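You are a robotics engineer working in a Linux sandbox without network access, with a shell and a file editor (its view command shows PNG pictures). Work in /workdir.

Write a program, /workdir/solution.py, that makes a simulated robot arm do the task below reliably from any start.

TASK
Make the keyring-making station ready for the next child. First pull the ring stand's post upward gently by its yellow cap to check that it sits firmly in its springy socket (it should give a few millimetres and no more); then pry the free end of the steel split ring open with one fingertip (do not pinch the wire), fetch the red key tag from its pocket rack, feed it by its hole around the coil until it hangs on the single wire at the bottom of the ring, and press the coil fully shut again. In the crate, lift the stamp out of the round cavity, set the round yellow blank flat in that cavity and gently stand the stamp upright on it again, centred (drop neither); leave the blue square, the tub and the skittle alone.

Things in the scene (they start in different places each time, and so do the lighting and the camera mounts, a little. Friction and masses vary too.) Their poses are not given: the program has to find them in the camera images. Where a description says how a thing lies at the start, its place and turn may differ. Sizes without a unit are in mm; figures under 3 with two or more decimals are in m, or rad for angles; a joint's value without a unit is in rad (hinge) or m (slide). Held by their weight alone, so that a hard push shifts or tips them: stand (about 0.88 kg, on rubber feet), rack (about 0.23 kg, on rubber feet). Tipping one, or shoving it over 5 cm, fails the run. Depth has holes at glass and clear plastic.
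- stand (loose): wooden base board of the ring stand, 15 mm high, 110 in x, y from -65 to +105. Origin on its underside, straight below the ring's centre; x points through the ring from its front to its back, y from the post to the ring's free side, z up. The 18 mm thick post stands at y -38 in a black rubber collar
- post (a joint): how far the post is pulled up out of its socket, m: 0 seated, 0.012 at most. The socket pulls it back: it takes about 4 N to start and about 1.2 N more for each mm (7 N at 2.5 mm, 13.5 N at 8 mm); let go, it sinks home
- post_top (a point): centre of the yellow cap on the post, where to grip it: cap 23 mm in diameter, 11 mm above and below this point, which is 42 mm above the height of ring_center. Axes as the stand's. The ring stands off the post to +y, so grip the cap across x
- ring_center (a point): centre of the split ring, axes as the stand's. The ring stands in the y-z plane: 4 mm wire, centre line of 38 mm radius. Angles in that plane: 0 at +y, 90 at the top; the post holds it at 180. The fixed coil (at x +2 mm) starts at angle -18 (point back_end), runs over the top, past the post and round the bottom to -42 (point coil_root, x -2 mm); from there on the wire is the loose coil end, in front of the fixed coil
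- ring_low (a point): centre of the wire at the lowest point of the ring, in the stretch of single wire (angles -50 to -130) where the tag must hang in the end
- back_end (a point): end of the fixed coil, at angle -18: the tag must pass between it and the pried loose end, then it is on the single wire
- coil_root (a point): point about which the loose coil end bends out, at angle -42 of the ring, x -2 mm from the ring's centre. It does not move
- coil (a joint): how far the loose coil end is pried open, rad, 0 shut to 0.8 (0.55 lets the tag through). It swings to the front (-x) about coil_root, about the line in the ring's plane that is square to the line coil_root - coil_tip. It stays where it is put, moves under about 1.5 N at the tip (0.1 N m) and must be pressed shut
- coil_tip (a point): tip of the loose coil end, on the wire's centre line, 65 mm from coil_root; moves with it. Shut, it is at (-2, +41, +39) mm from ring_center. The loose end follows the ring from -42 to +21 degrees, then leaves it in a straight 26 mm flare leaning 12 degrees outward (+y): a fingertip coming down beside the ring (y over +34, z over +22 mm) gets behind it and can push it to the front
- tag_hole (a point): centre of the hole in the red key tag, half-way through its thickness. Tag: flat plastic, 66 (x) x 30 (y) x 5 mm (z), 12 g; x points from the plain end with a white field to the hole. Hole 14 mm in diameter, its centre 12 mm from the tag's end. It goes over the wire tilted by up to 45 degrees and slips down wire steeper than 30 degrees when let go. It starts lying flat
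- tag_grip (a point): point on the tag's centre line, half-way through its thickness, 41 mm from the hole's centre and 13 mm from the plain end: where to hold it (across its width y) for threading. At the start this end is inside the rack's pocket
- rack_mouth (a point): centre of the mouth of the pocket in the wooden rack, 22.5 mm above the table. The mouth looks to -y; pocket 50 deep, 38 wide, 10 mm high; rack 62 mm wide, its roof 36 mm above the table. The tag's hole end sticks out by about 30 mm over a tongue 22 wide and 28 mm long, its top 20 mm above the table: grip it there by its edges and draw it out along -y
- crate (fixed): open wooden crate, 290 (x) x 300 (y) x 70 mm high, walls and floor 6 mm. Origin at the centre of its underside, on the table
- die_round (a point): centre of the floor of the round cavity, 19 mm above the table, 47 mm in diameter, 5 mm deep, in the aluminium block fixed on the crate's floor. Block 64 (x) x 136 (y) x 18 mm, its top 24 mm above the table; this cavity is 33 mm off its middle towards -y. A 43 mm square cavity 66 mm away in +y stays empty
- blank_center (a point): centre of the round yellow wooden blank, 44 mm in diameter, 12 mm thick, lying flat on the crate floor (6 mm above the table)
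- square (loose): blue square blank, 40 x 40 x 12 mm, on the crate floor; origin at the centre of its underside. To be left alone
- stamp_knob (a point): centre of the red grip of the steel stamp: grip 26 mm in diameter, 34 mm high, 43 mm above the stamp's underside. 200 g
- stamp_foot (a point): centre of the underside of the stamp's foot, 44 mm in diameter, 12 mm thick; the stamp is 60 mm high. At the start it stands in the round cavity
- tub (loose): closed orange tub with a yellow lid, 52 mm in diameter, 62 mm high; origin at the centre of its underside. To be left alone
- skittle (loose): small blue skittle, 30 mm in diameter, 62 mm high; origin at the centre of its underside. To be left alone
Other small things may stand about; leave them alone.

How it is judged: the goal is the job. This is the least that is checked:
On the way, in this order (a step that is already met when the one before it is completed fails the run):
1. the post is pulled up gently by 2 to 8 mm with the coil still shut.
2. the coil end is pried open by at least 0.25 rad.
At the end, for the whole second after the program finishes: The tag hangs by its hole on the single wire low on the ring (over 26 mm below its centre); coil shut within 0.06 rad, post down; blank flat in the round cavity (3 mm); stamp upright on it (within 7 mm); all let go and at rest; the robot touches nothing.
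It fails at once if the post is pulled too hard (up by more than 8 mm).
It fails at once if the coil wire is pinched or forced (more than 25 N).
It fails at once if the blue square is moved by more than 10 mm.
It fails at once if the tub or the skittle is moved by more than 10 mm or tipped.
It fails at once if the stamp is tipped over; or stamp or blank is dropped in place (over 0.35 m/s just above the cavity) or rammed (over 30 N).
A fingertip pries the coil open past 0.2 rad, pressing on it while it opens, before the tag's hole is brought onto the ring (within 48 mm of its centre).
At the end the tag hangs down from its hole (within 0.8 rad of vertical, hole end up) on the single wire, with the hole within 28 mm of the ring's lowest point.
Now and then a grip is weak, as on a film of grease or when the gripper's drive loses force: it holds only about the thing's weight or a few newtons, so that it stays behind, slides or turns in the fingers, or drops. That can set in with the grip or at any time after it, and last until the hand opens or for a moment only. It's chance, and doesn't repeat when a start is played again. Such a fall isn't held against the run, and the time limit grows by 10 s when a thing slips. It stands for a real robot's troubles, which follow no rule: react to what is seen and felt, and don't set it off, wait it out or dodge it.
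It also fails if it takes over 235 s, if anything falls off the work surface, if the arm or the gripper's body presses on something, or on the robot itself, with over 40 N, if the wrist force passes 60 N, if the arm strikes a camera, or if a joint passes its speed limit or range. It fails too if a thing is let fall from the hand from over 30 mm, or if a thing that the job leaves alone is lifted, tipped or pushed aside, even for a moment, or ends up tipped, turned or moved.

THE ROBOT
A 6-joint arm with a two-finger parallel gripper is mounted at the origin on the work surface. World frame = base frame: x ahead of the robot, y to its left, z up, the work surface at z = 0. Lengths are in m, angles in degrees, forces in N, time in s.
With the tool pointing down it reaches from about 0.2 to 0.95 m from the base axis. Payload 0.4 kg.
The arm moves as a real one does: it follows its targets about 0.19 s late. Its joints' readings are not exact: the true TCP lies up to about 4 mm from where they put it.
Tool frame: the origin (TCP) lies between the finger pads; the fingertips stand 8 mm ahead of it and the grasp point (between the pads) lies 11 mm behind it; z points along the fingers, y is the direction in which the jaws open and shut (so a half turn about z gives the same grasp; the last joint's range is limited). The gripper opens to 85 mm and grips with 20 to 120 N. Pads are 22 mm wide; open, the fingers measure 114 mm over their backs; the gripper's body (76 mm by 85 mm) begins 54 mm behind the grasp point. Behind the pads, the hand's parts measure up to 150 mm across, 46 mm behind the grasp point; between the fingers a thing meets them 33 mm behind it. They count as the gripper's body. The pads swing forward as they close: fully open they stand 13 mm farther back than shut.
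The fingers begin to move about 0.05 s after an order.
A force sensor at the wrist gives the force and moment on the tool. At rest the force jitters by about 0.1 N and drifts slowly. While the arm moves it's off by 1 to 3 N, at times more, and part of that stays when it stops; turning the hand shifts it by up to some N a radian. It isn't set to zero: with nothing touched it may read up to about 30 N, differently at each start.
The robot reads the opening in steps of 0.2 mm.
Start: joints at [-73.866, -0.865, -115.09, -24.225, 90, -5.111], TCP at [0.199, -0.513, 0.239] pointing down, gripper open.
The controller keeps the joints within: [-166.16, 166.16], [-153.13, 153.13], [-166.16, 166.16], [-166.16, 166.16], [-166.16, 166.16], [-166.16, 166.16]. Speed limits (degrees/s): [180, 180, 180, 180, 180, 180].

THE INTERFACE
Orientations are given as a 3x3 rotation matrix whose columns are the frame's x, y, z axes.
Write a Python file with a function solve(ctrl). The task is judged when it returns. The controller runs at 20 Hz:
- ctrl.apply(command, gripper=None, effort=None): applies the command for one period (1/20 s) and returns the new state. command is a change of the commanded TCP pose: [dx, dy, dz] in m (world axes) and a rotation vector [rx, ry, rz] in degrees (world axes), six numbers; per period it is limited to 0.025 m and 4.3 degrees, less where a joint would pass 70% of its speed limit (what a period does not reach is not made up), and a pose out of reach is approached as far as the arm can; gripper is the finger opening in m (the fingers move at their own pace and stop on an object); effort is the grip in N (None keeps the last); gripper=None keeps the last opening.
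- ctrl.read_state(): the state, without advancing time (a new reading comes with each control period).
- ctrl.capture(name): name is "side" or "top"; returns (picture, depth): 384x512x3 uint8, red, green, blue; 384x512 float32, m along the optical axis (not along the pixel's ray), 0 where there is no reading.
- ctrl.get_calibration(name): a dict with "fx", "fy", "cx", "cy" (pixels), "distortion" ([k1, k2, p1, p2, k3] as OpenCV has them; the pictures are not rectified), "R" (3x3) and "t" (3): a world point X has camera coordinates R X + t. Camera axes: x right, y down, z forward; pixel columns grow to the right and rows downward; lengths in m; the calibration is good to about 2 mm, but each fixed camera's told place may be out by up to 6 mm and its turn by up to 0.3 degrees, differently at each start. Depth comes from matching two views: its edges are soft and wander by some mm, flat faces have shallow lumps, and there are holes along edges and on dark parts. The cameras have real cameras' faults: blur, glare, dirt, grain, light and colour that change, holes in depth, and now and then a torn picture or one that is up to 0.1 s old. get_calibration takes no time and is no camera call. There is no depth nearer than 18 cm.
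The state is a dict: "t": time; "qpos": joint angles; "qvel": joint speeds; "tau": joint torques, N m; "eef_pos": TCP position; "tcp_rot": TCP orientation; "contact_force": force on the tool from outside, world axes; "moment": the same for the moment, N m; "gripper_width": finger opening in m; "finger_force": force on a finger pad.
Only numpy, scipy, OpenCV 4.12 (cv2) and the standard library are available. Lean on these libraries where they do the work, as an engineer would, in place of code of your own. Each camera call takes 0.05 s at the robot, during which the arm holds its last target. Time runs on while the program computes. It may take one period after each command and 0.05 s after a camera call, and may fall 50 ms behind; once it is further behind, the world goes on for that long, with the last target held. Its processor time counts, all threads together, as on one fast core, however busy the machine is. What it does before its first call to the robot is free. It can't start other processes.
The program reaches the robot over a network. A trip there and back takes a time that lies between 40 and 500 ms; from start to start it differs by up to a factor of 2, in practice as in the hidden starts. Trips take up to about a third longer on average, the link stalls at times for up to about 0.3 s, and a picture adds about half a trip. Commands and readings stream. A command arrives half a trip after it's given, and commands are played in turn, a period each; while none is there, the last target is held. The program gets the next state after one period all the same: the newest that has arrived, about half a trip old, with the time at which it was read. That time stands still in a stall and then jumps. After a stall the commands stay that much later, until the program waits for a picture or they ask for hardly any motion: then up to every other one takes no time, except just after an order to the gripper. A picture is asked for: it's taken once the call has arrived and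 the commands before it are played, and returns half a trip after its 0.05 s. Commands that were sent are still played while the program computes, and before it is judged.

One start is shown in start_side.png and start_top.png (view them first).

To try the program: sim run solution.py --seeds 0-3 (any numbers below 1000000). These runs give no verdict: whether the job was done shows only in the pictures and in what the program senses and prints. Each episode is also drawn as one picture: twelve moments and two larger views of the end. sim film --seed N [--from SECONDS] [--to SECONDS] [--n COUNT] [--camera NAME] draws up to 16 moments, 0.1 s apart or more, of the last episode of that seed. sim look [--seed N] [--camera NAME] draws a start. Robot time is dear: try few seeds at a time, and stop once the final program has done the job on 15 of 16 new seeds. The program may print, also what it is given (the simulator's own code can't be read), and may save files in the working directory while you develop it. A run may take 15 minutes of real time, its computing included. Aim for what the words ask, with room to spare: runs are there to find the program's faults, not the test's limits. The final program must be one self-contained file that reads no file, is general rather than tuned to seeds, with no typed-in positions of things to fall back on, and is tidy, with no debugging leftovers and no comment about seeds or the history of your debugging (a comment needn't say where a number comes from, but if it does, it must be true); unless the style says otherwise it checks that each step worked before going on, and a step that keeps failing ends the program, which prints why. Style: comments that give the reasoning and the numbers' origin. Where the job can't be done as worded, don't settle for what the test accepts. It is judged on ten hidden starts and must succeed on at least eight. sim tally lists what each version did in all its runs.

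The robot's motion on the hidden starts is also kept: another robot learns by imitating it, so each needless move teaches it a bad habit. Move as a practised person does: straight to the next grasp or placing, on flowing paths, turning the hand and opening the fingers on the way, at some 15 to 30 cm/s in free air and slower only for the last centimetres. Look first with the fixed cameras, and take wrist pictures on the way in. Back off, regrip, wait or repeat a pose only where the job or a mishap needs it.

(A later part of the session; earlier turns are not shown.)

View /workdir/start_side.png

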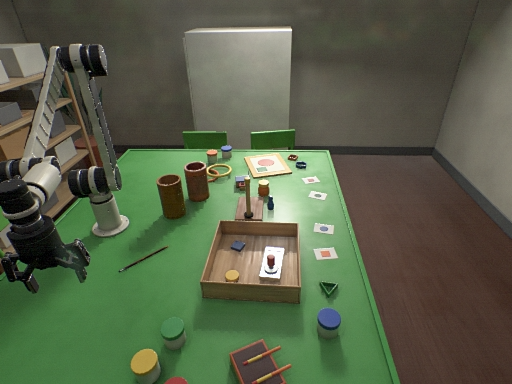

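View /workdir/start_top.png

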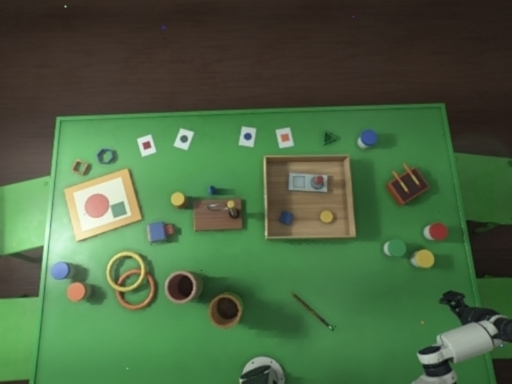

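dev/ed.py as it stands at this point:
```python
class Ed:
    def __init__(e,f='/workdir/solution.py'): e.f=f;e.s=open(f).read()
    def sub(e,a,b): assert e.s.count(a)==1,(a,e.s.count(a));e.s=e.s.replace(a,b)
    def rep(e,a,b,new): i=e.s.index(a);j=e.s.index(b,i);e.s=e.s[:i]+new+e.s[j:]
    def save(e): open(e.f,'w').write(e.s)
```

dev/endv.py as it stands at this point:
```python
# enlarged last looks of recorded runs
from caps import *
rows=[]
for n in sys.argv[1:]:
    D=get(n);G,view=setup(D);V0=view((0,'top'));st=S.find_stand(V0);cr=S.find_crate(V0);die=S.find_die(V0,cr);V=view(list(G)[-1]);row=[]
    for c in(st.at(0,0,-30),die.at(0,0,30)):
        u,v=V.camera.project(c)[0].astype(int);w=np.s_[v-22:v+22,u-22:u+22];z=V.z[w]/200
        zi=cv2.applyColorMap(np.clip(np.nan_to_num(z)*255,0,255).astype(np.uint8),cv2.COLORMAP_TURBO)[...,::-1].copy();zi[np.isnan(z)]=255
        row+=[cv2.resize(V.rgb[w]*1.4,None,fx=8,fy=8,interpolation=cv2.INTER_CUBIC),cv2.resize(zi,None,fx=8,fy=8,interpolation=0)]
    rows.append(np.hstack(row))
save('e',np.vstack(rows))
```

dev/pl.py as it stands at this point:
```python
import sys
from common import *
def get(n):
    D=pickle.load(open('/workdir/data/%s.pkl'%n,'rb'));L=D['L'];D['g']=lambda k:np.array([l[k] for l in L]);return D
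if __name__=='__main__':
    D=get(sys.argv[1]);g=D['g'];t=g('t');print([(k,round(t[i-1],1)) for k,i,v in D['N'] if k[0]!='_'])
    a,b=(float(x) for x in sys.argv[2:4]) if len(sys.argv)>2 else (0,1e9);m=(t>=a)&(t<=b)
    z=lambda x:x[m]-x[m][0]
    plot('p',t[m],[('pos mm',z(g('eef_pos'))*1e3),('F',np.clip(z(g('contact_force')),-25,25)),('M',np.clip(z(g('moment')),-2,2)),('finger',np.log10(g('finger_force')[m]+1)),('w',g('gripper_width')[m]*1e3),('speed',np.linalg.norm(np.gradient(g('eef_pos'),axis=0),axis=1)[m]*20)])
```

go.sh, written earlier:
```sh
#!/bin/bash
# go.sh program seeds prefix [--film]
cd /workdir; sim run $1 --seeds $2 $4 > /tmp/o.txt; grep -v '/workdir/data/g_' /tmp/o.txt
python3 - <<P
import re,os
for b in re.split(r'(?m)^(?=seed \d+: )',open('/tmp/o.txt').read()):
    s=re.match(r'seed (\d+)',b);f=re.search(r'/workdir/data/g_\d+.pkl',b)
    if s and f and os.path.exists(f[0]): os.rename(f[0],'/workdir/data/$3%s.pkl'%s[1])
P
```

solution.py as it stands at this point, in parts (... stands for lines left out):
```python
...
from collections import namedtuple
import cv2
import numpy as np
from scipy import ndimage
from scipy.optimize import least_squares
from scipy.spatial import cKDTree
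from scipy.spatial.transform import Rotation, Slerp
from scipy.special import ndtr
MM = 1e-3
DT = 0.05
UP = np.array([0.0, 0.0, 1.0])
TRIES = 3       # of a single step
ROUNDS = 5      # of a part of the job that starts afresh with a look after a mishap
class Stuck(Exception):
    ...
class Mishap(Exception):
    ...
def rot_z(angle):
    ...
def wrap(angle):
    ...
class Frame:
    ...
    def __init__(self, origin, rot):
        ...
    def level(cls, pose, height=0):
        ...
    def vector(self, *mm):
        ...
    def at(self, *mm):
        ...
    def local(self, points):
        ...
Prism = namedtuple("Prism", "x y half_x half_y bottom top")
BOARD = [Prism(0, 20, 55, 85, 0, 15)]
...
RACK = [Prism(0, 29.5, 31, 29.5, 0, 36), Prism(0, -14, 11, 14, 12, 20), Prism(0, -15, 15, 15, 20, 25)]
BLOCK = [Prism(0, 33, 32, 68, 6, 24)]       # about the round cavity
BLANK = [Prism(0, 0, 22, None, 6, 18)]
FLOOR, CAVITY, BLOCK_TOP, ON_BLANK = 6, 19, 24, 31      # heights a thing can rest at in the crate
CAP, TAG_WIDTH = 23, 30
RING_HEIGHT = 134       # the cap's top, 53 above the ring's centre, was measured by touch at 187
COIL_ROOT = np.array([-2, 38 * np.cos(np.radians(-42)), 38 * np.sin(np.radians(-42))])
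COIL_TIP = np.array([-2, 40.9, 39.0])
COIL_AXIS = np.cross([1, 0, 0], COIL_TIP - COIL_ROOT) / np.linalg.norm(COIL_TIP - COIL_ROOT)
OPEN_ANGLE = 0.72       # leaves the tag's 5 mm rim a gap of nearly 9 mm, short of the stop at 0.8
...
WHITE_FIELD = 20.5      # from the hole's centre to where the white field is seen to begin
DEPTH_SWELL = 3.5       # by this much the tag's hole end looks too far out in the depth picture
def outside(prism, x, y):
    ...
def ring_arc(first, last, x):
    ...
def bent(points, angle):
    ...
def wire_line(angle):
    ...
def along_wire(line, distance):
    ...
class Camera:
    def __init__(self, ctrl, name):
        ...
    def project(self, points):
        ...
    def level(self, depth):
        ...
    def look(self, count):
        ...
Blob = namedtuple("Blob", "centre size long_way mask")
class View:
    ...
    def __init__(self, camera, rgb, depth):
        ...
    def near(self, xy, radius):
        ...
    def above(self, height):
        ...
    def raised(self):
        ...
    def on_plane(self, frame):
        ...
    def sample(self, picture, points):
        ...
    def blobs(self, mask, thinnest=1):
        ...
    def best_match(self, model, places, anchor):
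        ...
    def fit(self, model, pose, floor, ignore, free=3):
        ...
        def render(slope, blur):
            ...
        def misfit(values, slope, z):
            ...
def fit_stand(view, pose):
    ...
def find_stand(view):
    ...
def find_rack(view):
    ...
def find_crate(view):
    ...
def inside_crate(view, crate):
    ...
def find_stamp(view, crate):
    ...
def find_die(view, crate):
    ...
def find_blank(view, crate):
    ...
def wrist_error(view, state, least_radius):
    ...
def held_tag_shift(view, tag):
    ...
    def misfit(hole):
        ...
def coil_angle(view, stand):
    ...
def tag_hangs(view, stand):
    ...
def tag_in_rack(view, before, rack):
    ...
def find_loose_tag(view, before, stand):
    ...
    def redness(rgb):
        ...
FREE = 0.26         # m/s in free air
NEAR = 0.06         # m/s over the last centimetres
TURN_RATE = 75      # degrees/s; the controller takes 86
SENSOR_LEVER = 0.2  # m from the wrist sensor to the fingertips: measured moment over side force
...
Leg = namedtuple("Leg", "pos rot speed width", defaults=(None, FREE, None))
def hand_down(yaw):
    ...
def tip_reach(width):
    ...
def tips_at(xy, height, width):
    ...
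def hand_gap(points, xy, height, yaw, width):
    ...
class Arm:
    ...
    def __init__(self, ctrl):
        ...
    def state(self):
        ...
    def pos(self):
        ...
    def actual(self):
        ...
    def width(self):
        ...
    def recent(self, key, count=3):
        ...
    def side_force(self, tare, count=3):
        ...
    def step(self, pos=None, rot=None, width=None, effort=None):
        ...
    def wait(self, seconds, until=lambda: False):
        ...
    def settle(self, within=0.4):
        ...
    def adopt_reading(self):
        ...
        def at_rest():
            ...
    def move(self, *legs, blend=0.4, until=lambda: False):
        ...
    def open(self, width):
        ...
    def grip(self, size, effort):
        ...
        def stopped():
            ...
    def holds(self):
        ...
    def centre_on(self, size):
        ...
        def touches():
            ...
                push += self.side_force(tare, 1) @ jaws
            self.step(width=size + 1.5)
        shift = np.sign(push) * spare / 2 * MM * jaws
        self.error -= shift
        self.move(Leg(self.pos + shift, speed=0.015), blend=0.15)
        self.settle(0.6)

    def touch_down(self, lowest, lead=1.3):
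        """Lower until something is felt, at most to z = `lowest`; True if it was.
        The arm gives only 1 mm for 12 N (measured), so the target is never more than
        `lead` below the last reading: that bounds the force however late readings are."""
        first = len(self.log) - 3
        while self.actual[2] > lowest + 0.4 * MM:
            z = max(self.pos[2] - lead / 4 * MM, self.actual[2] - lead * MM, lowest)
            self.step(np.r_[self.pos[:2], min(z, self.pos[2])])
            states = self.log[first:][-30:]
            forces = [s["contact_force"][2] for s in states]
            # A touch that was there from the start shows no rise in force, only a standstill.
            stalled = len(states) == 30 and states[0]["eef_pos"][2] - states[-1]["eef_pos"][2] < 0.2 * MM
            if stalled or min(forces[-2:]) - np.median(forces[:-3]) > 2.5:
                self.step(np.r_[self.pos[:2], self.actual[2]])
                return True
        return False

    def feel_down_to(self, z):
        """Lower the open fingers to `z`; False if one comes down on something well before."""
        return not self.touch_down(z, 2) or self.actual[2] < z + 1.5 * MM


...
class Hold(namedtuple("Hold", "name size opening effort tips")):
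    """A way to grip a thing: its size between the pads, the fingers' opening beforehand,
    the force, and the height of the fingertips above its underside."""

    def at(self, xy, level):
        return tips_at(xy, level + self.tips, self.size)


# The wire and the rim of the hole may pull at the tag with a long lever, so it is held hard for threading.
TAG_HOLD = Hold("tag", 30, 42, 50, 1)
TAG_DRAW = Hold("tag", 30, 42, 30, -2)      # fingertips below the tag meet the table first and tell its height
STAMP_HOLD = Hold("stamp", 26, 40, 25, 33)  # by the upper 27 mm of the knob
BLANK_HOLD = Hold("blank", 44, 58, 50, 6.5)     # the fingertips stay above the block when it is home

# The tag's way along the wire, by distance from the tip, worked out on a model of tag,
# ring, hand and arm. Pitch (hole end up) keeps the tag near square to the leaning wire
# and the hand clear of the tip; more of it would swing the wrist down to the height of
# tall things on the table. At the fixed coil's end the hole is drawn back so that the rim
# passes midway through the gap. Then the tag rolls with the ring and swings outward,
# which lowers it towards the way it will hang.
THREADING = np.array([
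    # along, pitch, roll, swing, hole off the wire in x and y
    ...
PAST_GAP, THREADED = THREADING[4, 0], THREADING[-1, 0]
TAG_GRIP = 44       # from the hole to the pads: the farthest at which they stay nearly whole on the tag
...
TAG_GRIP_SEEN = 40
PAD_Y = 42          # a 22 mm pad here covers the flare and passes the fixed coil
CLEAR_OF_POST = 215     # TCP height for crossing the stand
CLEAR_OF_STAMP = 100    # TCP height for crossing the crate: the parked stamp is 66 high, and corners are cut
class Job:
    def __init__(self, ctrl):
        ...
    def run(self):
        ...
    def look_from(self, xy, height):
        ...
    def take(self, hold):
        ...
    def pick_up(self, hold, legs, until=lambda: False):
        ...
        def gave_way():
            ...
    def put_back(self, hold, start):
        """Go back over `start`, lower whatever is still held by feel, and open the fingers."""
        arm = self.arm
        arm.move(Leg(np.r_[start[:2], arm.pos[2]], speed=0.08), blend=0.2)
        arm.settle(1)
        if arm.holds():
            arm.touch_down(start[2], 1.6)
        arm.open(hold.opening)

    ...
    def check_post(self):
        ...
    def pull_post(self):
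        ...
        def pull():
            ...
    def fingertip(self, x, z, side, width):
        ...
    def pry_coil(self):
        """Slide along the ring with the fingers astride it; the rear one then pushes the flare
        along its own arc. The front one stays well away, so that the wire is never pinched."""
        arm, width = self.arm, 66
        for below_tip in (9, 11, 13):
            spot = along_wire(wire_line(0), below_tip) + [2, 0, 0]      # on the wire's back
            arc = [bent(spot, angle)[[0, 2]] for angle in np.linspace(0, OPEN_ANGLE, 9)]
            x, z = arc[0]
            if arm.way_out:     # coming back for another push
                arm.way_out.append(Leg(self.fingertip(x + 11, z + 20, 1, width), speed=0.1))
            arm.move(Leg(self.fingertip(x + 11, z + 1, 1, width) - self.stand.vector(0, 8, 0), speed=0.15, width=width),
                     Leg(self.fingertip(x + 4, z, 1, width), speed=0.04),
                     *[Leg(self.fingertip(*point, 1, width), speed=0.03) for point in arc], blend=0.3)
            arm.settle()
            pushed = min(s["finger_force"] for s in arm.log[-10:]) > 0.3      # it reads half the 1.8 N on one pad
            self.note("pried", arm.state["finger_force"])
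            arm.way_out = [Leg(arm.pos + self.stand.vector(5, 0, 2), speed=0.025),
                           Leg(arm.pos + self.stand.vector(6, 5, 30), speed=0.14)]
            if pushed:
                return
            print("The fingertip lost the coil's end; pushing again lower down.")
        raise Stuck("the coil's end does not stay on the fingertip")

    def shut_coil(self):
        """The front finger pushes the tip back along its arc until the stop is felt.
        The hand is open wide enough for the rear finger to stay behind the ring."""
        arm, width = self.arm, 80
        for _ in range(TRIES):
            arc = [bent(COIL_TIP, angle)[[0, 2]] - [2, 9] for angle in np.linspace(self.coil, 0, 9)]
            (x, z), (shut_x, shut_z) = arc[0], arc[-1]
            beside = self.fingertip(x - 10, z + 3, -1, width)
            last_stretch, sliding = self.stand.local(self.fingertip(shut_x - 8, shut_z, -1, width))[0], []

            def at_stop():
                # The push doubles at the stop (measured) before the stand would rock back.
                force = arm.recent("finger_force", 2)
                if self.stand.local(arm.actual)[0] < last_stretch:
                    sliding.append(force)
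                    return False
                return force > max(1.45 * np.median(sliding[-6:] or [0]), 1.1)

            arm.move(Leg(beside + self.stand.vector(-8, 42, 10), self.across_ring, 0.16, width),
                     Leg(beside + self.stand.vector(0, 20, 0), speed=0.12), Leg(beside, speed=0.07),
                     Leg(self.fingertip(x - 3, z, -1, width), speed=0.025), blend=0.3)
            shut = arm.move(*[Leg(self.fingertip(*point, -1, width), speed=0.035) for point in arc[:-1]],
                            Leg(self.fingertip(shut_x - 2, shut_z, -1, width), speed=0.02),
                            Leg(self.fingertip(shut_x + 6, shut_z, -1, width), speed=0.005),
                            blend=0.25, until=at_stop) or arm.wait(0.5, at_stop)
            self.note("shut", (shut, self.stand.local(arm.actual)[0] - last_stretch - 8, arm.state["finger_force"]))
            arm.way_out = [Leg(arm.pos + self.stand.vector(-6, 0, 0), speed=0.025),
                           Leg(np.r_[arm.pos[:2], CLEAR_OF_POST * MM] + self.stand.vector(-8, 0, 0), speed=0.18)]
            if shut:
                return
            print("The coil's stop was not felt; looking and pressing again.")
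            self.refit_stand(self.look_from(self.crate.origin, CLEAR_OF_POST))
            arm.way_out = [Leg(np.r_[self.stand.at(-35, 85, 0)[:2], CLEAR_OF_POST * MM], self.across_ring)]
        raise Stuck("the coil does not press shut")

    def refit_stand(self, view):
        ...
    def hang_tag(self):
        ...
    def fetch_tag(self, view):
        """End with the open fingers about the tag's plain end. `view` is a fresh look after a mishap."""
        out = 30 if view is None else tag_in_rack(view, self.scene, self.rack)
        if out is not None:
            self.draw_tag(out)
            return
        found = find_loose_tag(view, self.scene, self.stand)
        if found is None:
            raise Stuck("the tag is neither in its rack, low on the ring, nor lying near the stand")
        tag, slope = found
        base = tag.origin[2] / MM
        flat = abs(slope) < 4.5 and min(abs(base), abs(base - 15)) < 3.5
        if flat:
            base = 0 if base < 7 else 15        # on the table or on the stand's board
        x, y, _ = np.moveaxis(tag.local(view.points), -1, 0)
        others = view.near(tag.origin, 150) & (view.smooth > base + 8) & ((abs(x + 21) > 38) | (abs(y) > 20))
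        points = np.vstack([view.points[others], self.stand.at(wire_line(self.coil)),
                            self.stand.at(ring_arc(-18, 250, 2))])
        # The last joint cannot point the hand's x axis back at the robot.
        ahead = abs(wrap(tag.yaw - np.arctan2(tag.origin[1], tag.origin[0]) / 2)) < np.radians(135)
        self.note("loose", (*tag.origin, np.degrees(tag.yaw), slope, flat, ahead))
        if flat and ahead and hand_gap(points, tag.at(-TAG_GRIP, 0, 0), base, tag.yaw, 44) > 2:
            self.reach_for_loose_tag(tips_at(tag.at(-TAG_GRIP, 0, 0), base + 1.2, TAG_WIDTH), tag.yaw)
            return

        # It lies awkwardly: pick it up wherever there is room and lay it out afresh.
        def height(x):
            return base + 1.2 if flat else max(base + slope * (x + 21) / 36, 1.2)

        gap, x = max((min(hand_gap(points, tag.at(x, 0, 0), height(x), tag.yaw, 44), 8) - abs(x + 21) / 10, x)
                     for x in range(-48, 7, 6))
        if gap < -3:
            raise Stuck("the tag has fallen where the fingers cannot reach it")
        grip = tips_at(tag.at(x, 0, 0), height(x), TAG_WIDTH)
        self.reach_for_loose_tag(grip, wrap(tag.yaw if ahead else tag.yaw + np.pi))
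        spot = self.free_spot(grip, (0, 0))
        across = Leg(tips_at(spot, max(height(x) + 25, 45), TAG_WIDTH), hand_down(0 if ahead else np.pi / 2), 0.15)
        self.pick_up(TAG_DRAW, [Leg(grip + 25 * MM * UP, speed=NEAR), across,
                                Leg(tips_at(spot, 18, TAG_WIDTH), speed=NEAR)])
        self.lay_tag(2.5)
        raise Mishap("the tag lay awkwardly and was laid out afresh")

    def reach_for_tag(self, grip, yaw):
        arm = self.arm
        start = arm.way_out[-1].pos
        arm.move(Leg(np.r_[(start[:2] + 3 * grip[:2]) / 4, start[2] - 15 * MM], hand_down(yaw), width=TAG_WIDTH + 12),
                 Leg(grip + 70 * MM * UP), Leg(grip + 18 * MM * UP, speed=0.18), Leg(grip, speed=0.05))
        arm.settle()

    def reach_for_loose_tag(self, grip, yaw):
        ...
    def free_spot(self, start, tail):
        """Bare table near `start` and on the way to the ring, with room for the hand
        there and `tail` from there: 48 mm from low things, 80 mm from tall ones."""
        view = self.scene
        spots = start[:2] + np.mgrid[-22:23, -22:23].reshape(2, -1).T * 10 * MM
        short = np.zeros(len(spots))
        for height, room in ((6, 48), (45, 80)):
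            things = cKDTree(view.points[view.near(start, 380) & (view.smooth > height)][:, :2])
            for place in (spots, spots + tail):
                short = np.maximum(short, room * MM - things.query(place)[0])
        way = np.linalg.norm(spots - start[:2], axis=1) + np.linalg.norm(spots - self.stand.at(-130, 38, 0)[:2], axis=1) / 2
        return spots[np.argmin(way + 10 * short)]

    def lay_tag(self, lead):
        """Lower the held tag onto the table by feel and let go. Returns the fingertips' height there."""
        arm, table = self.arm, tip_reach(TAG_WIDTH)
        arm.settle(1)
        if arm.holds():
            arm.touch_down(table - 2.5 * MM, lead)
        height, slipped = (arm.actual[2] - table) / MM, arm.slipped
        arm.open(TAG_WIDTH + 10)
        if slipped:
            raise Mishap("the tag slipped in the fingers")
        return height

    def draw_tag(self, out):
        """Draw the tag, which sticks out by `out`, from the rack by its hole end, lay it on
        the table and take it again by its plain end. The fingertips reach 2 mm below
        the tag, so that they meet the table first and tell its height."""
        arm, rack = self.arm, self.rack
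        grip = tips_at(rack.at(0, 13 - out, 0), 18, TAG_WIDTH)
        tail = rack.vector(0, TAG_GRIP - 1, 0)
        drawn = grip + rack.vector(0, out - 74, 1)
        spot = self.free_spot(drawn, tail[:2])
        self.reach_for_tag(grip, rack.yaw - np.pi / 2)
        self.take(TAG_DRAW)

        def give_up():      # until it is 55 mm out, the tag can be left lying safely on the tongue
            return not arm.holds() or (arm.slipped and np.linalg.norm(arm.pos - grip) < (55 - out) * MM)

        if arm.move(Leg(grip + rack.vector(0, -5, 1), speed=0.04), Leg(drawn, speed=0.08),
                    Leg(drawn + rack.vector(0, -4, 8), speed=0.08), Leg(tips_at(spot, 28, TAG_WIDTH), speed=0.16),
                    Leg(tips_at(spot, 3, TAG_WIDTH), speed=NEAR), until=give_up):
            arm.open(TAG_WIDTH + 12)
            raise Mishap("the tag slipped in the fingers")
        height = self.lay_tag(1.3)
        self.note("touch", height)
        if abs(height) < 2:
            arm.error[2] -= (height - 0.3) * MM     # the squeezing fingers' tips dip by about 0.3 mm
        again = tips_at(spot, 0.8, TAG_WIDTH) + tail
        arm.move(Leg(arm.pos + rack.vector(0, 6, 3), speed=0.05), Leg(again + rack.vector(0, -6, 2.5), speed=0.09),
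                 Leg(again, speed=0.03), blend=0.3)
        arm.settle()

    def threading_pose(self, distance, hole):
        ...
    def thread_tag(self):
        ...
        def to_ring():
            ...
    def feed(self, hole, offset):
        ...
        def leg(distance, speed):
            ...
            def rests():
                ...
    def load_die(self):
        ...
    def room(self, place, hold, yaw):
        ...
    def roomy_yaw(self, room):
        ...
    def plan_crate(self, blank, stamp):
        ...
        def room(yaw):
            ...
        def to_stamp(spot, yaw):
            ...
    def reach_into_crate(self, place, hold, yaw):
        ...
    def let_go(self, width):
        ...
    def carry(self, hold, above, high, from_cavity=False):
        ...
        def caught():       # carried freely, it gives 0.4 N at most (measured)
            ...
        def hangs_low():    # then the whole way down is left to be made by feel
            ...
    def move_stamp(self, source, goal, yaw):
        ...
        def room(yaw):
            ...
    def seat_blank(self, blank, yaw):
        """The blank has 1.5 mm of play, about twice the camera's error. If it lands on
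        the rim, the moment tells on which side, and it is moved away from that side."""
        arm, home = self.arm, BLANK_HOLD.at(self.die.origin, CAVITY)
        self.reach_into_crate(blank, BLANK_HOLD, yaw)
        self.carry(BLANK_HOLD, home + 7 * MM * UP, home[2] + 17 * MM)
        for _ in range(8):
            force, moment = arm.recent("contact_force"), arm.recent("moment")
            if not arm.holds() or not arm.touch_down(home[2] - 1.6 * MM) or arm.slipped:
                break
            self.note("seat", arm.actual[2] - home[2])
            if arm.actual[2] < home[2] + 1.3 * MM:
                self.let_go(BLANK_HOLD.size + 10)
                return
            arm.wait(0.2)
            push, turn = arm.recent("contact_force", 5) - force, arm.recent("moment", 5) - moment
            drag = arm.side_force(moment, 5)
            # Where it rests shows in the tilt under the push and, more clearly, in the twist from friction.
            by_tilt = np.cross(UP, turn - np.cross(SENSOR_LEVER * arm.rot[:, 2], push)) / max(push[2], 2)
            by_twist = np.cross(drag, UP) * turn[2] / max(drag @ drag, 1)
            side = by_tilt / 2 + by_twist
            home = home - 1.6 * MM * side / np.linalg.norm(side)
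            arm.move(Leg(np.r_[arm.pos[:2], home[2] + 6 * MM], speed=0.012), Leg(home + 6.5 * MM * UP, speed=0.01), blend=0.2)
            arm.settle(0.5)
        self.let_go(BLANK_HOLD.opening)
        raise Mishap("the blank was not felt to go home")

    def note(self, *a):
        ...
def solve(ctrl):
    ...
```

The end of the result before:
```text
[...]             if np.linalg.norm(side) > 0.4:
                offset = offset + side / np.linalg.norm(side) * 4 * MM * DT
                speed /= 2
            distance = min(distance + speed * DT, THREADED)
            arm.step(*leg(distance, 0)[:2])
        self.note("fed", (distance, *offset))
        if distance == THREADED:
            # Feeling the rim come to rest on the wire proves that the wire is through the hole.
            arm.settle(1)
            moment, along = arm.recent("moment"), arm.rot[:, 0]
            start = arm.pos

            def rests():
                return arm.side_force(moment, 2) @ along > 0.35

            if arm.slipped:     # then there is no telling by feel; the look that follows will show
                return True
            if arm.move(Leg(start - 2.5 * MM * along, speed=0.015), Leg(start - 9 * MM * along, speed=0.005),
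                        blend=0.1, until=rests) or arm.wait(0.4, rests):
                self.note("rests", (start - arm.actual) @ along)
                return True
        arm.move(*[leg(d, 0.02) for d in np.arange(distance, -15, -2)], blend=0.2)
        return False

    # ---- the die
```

```bash
cd /workdir/dev && cat > e24.py <<'E'
from ed import Ed
e=Ed()
e.rep('''# The wire and the rim of the hole''','''# The tag's way along''','''TAG_DRAW = Hold("tag", TAG_WIDTH, 42, 30, -2)   # fingertips below the tag meet the table first and tell its height
TAG_HOLD = Hold("tag", TAG_WIDTH, 42, 50, 1)    # harder, as a push at the hole has a long lever
STAMP_HOLD = Hold("stamp", 26, 40, 25, 33)      # by the upper 27 mm of the knob
BLANK_HOLD = Hold("blank", 44, 58, 50, 6.5)     # the fingertips stay above the block when it is home

''')
e.sub("self.reach_for_loose_tag(tips_at(tag.at(-TAG_GRIP, 0, 0), base + 1.2, TAG_WIDTH), tag.yaw)","self.reach_for_loose_tag(TAG_HOLD.at(tag.at(-TAG_GRIP, 0, 0), base), tag.yaw)")
e.sub("return base + 1.2 if flat else max(base + slope * (x + 21) / 36, 1.2)","return base + 1 if flat else max(base + slope * (x + 21) / 36, 1)")
e.sub("hand_down(yaw), width=TAG_WIDTH + 12),","hand_down(yaw), width=TAG_HOLD.opening),")
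e.sub("            arm.open(TAG_WIDTH + 12)\n","            arm.open(TAG_DRAW.opening)\n")
e.sub("arm.open(TAG_WIDTH + 10)","arm.open(TAG_HOLD.opening)")
e.sub('''the table and take it again by its plain end. The fingertips reach 2 mm below
        the tag, so that they meet the table first and tell its height."""''','''the table and shift the open fingers to its plain end."""''')
e.sub("grip = tips_at(rack.at(0, 13 - out, 0), 18, TAG_WIDTH)","grip = TAG_DRAW.at(rack.at(0, 13 - out, 0), 20)")
e.sub("again = tips_at(spot, 0.8, TAG_WIDTH) + tail","again = TAG_HOLD.at(spot, 0) + tail")
e.sub('''        way = np.linalg.norm(spots - start[:2], axis=1) + np.linalg.norm(spots - self.stand.at(-130, 38, 0)[:2], axis=1) / 2
''','''        onward = np.linalg.norm(spots - self.stand.at(-130, 38, 0)[:2], axis=1)
        way = np.linalg.norm(spots - start[:2], axis=1) + onward / 2
''')
e.sub('''            arm.move(Leg(np.r_[arm.pos[:2], home[2] + 6 * MM], speed=0.012), Leg(home + 6.5 * MM * UP, speed=0.01), blend=0.2)''',
'''            arm.move(Leg(np.r_[arm.pos[:2], home[2] + 6 * MM], speed=0.012),
                     Leg(home + 6.5 * MM * UP, speed=0.01), blend=0.2)''')
e.save()
E
python3 e24.py; awk 'length>120{print FILENAME": "FNR": "length}' ../solution.py; ./go.sh dev/run.py 12-15 r
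```

```text
seed 12: ran (70.49 s, 0.34 s of it while the program computed)
  peaks (forces smoothed over 0.04 s; joint_speed as a share of its limit): {'wrist_N': 15.0, 'joint_speed': 0.46}
  printed:
    10.8 held [ 7.7617  0.0013 -0.0027]
    13.8 pried 0.9675
    20.2 touch -0.5414
    24.9 moved [-0.0004 -0.0002  0.577 ]
    24.9 tag [-3.3752  0.69  ]
    32.6 fed [82.  0.  0.  0.]
    33.8 rests 0.003
    39.2 shut [1.     0.3873 1.6635]
    39.2 plan [ -54.7354   11.0907 -108.1006   21.0503  -68.7488]
    50.7 stood [ 1. -0.]
    59.1 seat 0.0002
    66.7 stood [1.     0.0003]
    68.5 stamp seen [ 0.9704 31.0237 -0.0003 -0.0009]
    The station is ready.
seed 13: ran (75.28 s, 0.34 s of it while the program computed)
  peaks (forces smoothed over 0.04 s; joint_speed as a share of its limit): {'wrist_N': 12.11, 'joint_speed': 0.45}
  printed:
    12.0 held [ 7.725   0.0017 -0.0027]
    15.2 pried 0.9546
    22.2 touch -0.6773
    27.3 moved [ 0.     -0.0014 -0.4476]
    27.3 tag [-3.258  0.68 ]
    35.2 fed [82.  0.  0.  0.]
    36.6 rests 0.0042
    42.2 shut [1.     0.19   1.5559]
    42.2 plan [-67.66    13.6743 -76.6214 -67.8852  77.9663]
    54.5 stood [1.     0.0003]
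    62.7 seat 0.0003
    71.2 stood [ 1.     -0.0001]
    73.1 stamp seen [ 0.7853 30.3588  0.0004 -0.0007]
    The station is ready.
seed 14: ran (70.81 s, 0.34 s of it while the program computed)
  peaks (forces smoothed over 0.04 s; joint_speed as a share of its limit): {'wrist_N': 14.37, 'joint_speed': 0.46}
  printed:
    11.3 held [ 7.5583  0.0016 -0.0026]
    14.5 pried 0.9336
    21.0 touch -1.2234
    25.7 moved [ 0.0002 -0.0009 -0.3036]
    25.7 tag [-2.4601  0.72  ]
    33.4 fed [82.     -0.0002  0.     -0.0001]
    34.7 rests 0.0054
    40.1 shut [1.     0.4005 1.5563]
    40.1 plan [-97.1181  15.7393 -96.5228  23.3169 -76.8506]
    51.6 stood [ 1.     -0.0001]
    59.6 seat 0.0003
    67.1 stood [1.     0.0003]
    68.9 stamp seen [ 0.2408 31.7156 -0.0001 -0.0002]
    The station is ready.
seed 15: ran (72.66 s, 0.34 s of it while the program computed)
  peaks (forces smoothed over 0.04 s; joint_speed as a share of its limit): {'wrist_N': 12.52, 'joint_speed': 0.47}
  printed:
    11.8 held [ 7.9484  0.0012 -0.0028]
    14.9 pried 0.9407
    21.5 touch -1.3573
    25.9 moved [-0.0005 -0.      0.8463]
    25.9 tag [-1.3322  0.68  ]
    33.8 fed [82.  0.  0.  0.]
    35.1 rests 0.0038
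    40.9 shut [1.     1.5257 1.6832]
    40.9 plan [-42.2633  12.0616 -59.7209 -75.7454  93.4329]
    51.5 stood [1.     0.0004]
    59.8 seat 0.0003
    68.6 stood [ 1.     -0.0002]
    70.5 stamp seen [ 1.0018 30.787   0.001  -0.    ]
    The station is ready.
seed 12 drawn, picture: /workdir/pics/film_41_12.png
seed 13 drawn, picture: /workdir/pics/film_41_13.png
seed 14 drawn, picture: /workdir/pics/film_41_14.png
seed 15 drawn, picture: /workdir/pics/film_41_15.png
4 run
```

```bash
cd /workdir/dev && python3 endv.py r12 r13 r14 r15; python3 audit.py r12 r13 r14 r15; python3 pl.py r12
```

View /workdir/pics/e.png

View /workdir/pics/p.png

```text
r12 {'other': (24, 34.2), 'roof': (2, 15.8), 'crate': (21, 53.5), 'arm': (27, 21.2), 'fixed': (2, 12.2), 'post': (38, 40.4), 'wire': (-1, 31.3), 'stamp': (22, 60.5)} q3 -144 q4 -84 q6 -5..128
r13 {'other': (28, 19.2), 'roof': (3, 17.2), 'crate': (18, 56.9), 'arm': (31, 23.4), 'fixed': (2, 14.1), 'post': (38, 43.5), 'wire': (-1, 33.9), 'stamp': (16, 64.3)} q3 -133 q4 -78 q6 -5..142
r14 {'other': (48, 34.0), 'roof': (2, 16.4), 'crate': (18, 54.2), 'arm': (33, 20.8), 'fixed': (3, 12.8), 'post': (36, 41.3), 'wire': (0, 32.0), 'stamp': (19, 61.0)} q3 -144 q4 -89 q6 -5..116
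r15 {'other': (29, 35.1), 'roof': (3, 16.7), 'crate': (19, 53.8), 'arm': (54, 17.1), 'fixed': (2, 13.7), 'post': (38, 42.2), 'wire': (1, 32.4), 'stamp': (16, 61.6)} q3 -129 q4 -76 q6 -5..122
[('held', np.float64(10.8)), ('pried', np.float64(13.8)), ('touch', np.float64(20.2)), ('moved', np.float64(24.9)), ('tag', np.float64(24.9)), ('fed', np.float64(32.6)), ('rests', np.float64(33.8)), ('shut', np.float64(39.2)), ('plan', np.float64(39.2)), ('stood', np.float64(50.7)), ('seat', np.float64(59.1)), ('stood', np.float64(66.7)), ('stamp seen', np.float64(68.5))]
```

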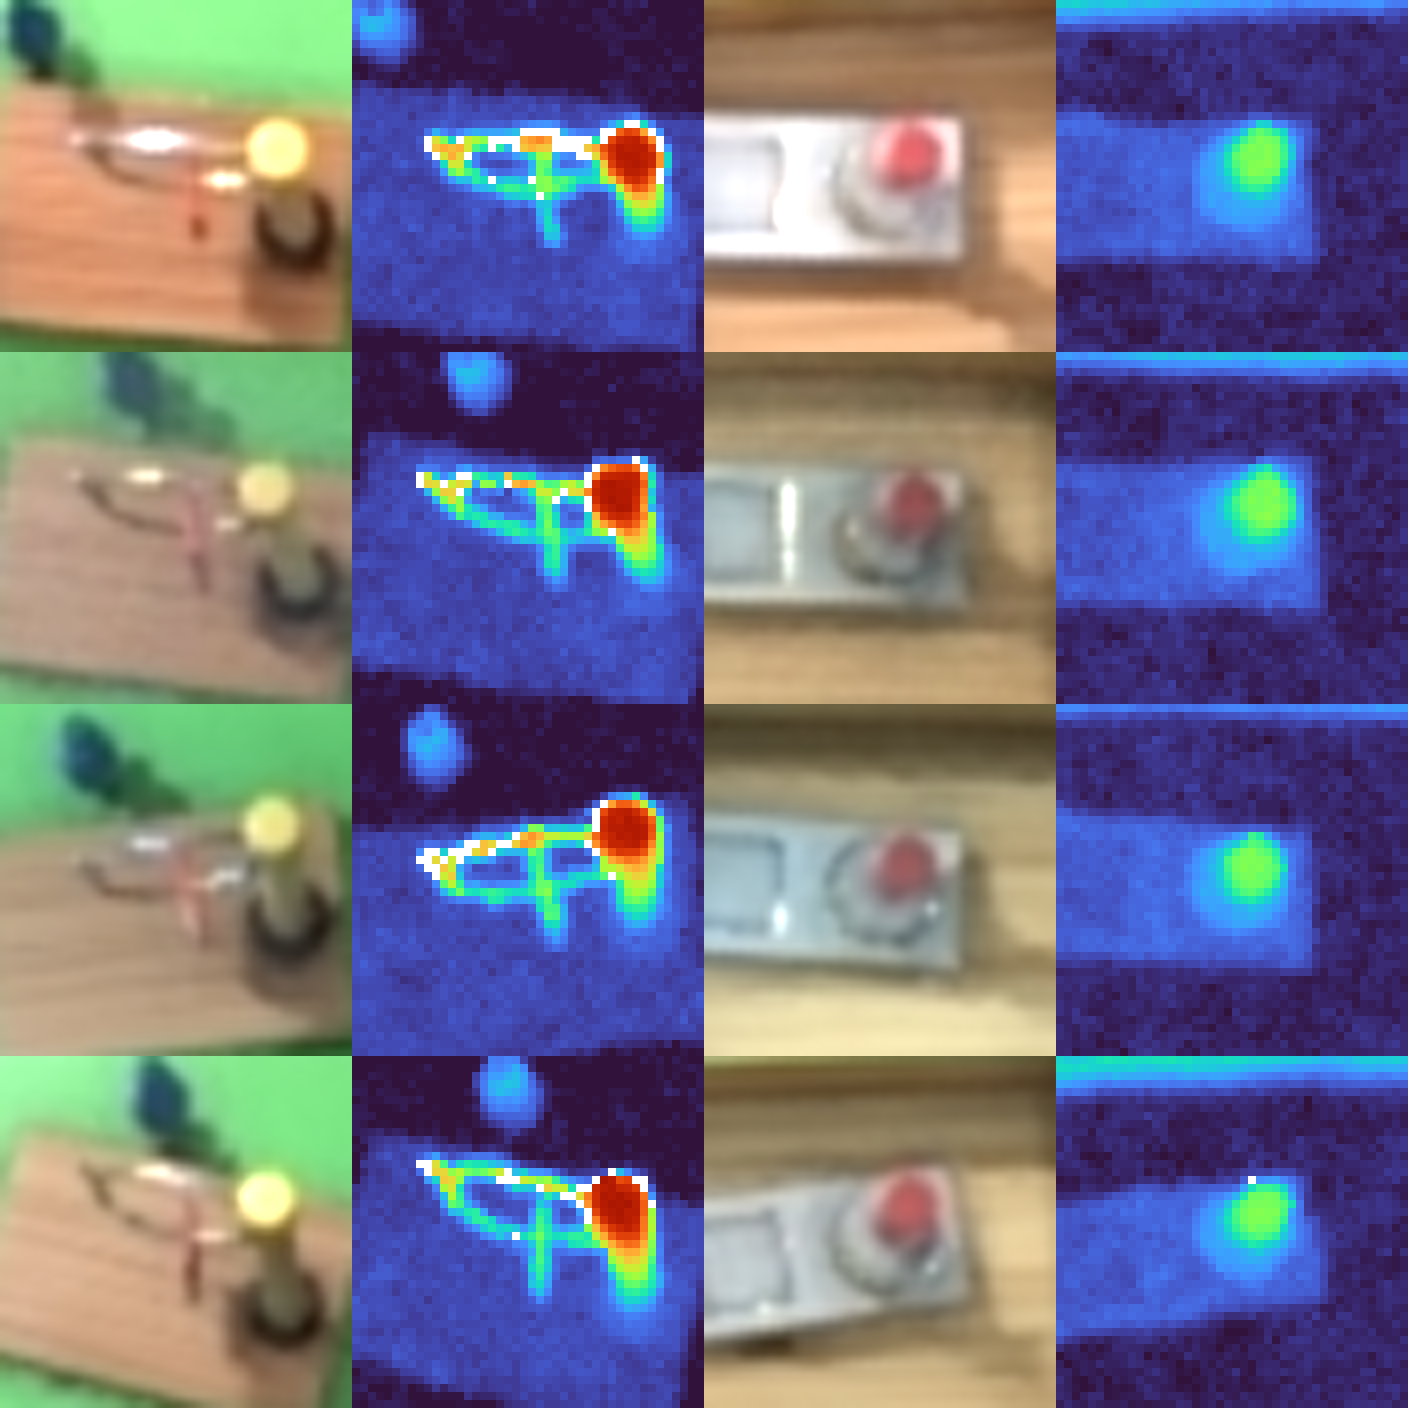

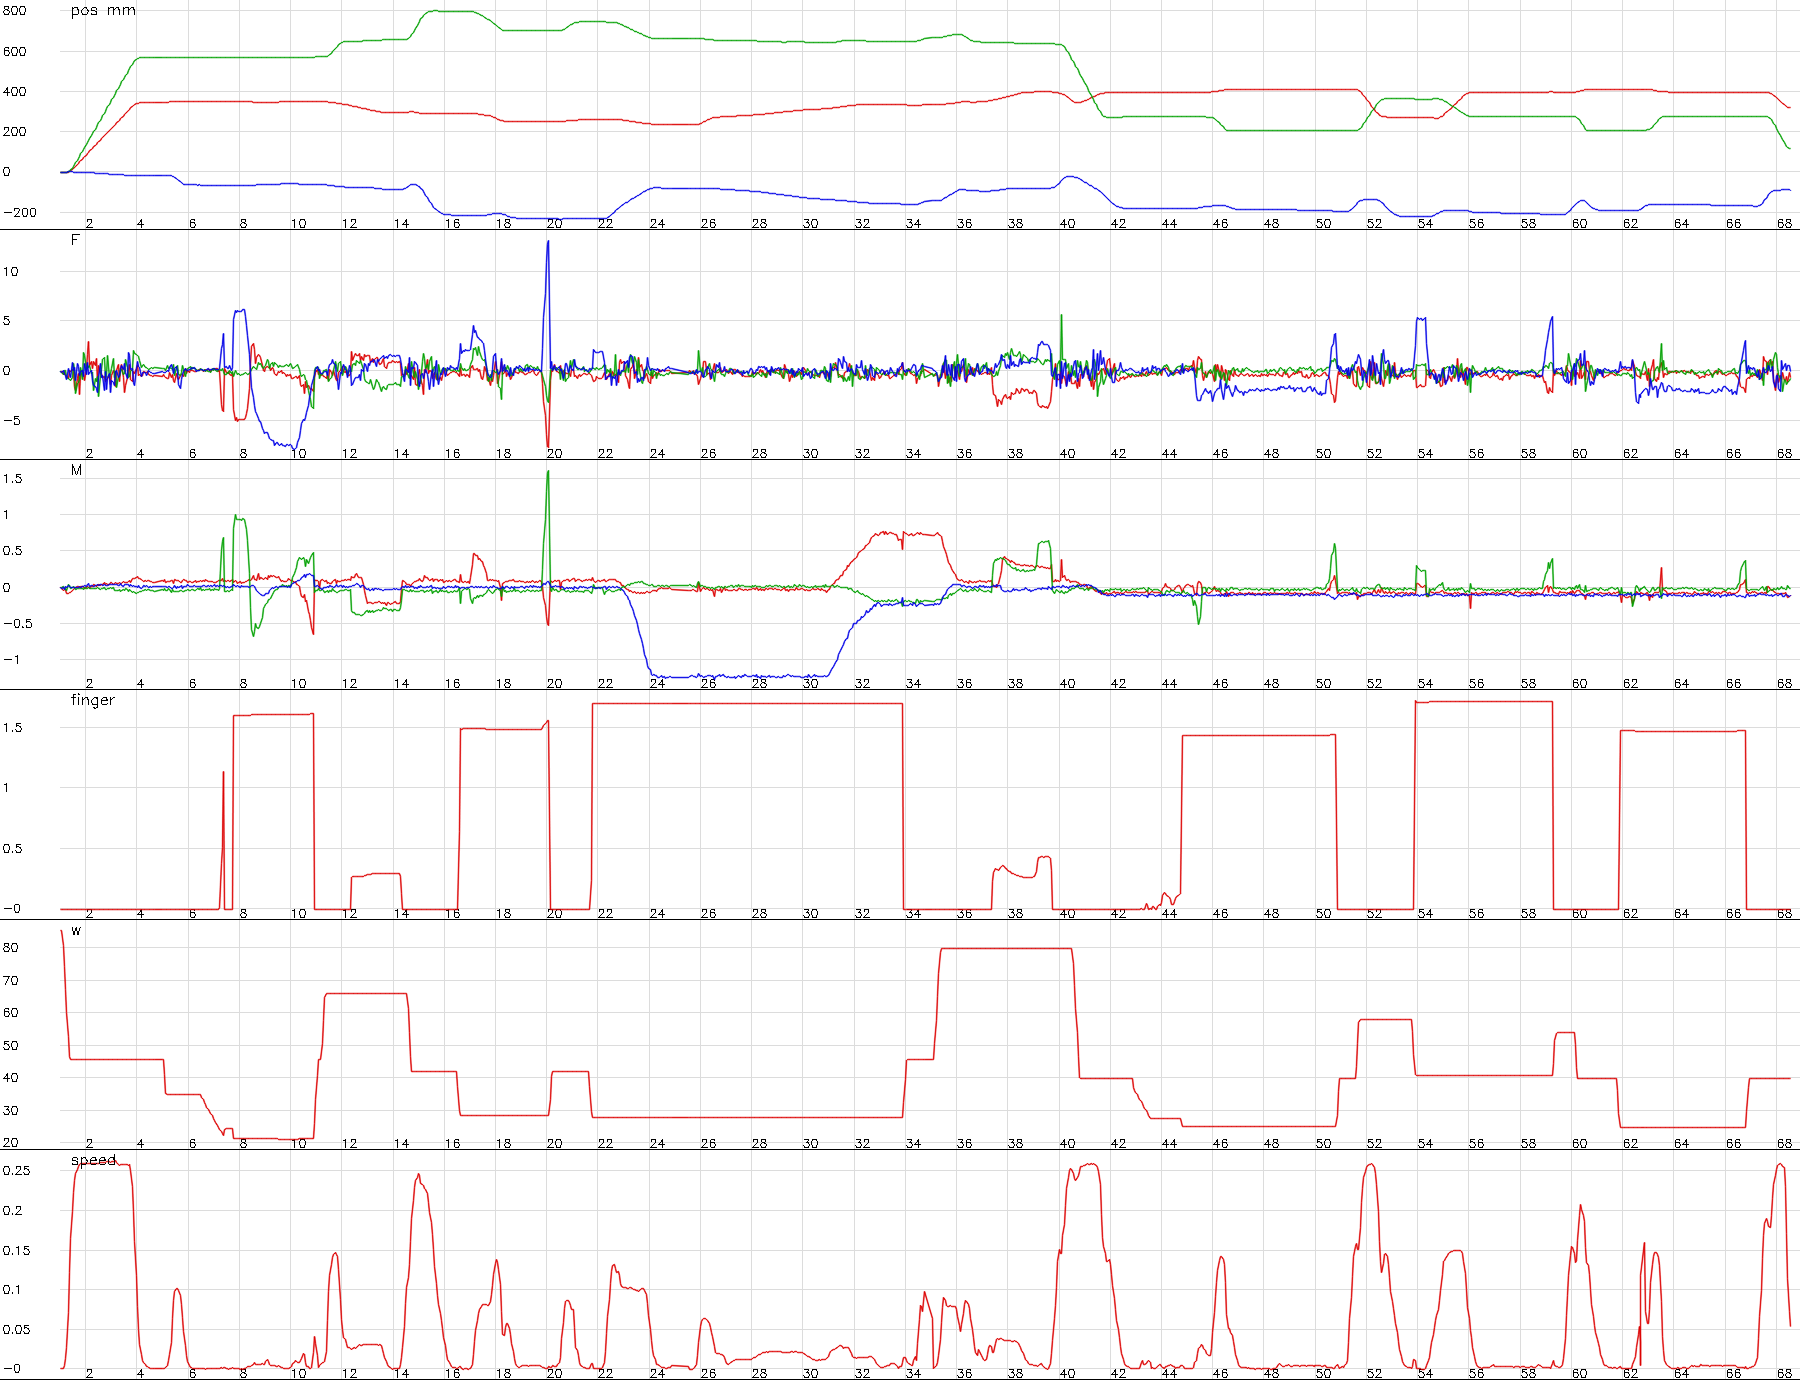

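```bash
cd /workdir/dev && python3 - <<'E'
from ed import Ed
e=Ed()
e.sub("def touch_down(self, lowest, lead=1.3):","def touch_down(self, lowest, lead=1.8):")
e.sub("arm.touch_down(start[2], 1.6)","arm.touch_down(start[2])")
e.sub("not self.touch_down(z, 2) or","not self.touch_down(z) or")
e.save()
E
cat > runf2.py <<'E'
# development only: makes the first pry, threading and shutting miss
import sys;sys.path[:0]=['/workdir/dev','/workdir']
import numpy as np, solution as S, runf
def solve(ctrl):
    tip,feed,move=S.Job.fingertip,S.Job.feed,S.Arm.move;n=dict(pry=0,shut=0,feed=0)
    import builtins;pr=builtins.print
    def P(*a,**k):
        t=str(a[0]) if a else ''
        if 'fingertip lost' in t: n['pry']+=1
        if 'stop was not' in t: n['shut']+=1
        pr(*a,**k)
    S.print=P
    def f(j,x,z,side,w):
        if side==1 and not n['pry']: z+=np.interp(x,[-25,-10],[14,0])
        if side==-1 and not n['shut']: z+=np.interp(x,[-25,-10],[0,14])
        return tip(j,x,z,side,w)
    def fe(j,hole,off):
        n['feed']+=1
        return feed(j,hole,off+(j.stand.vector(0,9,0) if n['feed']==1 else 0))
    S.Job.fingertip,S.Job.feed=f,fe
    try: runf.solve(ctrl)
    finally: S.Job.fingertip,S.Job.feed=tip,feed
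E
echo '[["23/40",1,0.05,-0.1,99],["30/50",1,1.2,0.05,0.15],["26/25",2,1.05,0.1,0.15]]' > faults.json; ./go.sh dev/runf2.py 16 f --film
```

```text
seed 16: ran (114.83 s, 0.66 s of it while the program computed)
  peaks (forces smoothed over 0.04 s; joint_speed as a share of its limit): {'wrist_N': 14.71, 'joint_speed': 0.43}
  printed:
    8.7 INJECT ['23/40', 1, 0.05, -0.1, 99]
    11.9 held [1.8395 0.0001 0.0002]
    The cap slipped before the post had given; gripping it again.
    17.9 held [ 7.5158  0.0011 -0.0021]
    21.0 pried 0.0
    The fingertip lost the coil's end; pushing again lower down.
    24.6 pried 0.9875
    31.1 touch -1.2661
    33.8 INJECT ['30/50', 1, 1.2, 0.05, 0.15]
    Mishap: the tag slipped out of the fingers; looking for it.
    36.4 moved [-0.0006  0.0002  0.5132]
    36.4 loose [  0.509    0.1862  -0.0008 -25.      -1.1188   1.       1.    ]
    43.9 moved [0.0002 0.0005 0.5281]
    43.9 tag [0.6412 0.63  ]
    46.9 fed [ 0.6094  0.0001  0.0086 -0.0003]
    The tag did not run along the wire; backing out for another try.
    49.4 moved [-0.0007 -0.0011 -0.0232]
    49.4 tag [0.7973 0.62  ]
    57.5 fed [82.      0.0008  0.0002  0.0003]
    59.0 rests 0.0046
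    66.1 shut [0.     6.0784 0.    ]
    The coil's stop was not felt; looking and pressing again.
    68.7 moved [ 0.0005  0.0003 -0.3761]
    74.8 shut [1.     0.4816 1.5285]
    74.8 plan [-65.197   12.3441 -91.3761 -70.742   53.3832]
    85.1 stood [1.     0.0001]
    92.3 seat 0.0003
    96.0 INJECT ['26/25', 2, 1.05, 0.1, 0.15]
    Mishap: the stamp caught on something; looking for it.
    103.6 stamp seen [93.5969  7.2361 -0.0733  0.0582]
    110.9 stood [ 1.     -0.0001]
    112.7 stamp seen [ 2.8395 30.4992  0.0015 -0.0024]
    The station is ready.
seed 16 drawn, picture: /workdir/pics/film_42_16.png
1 run
```

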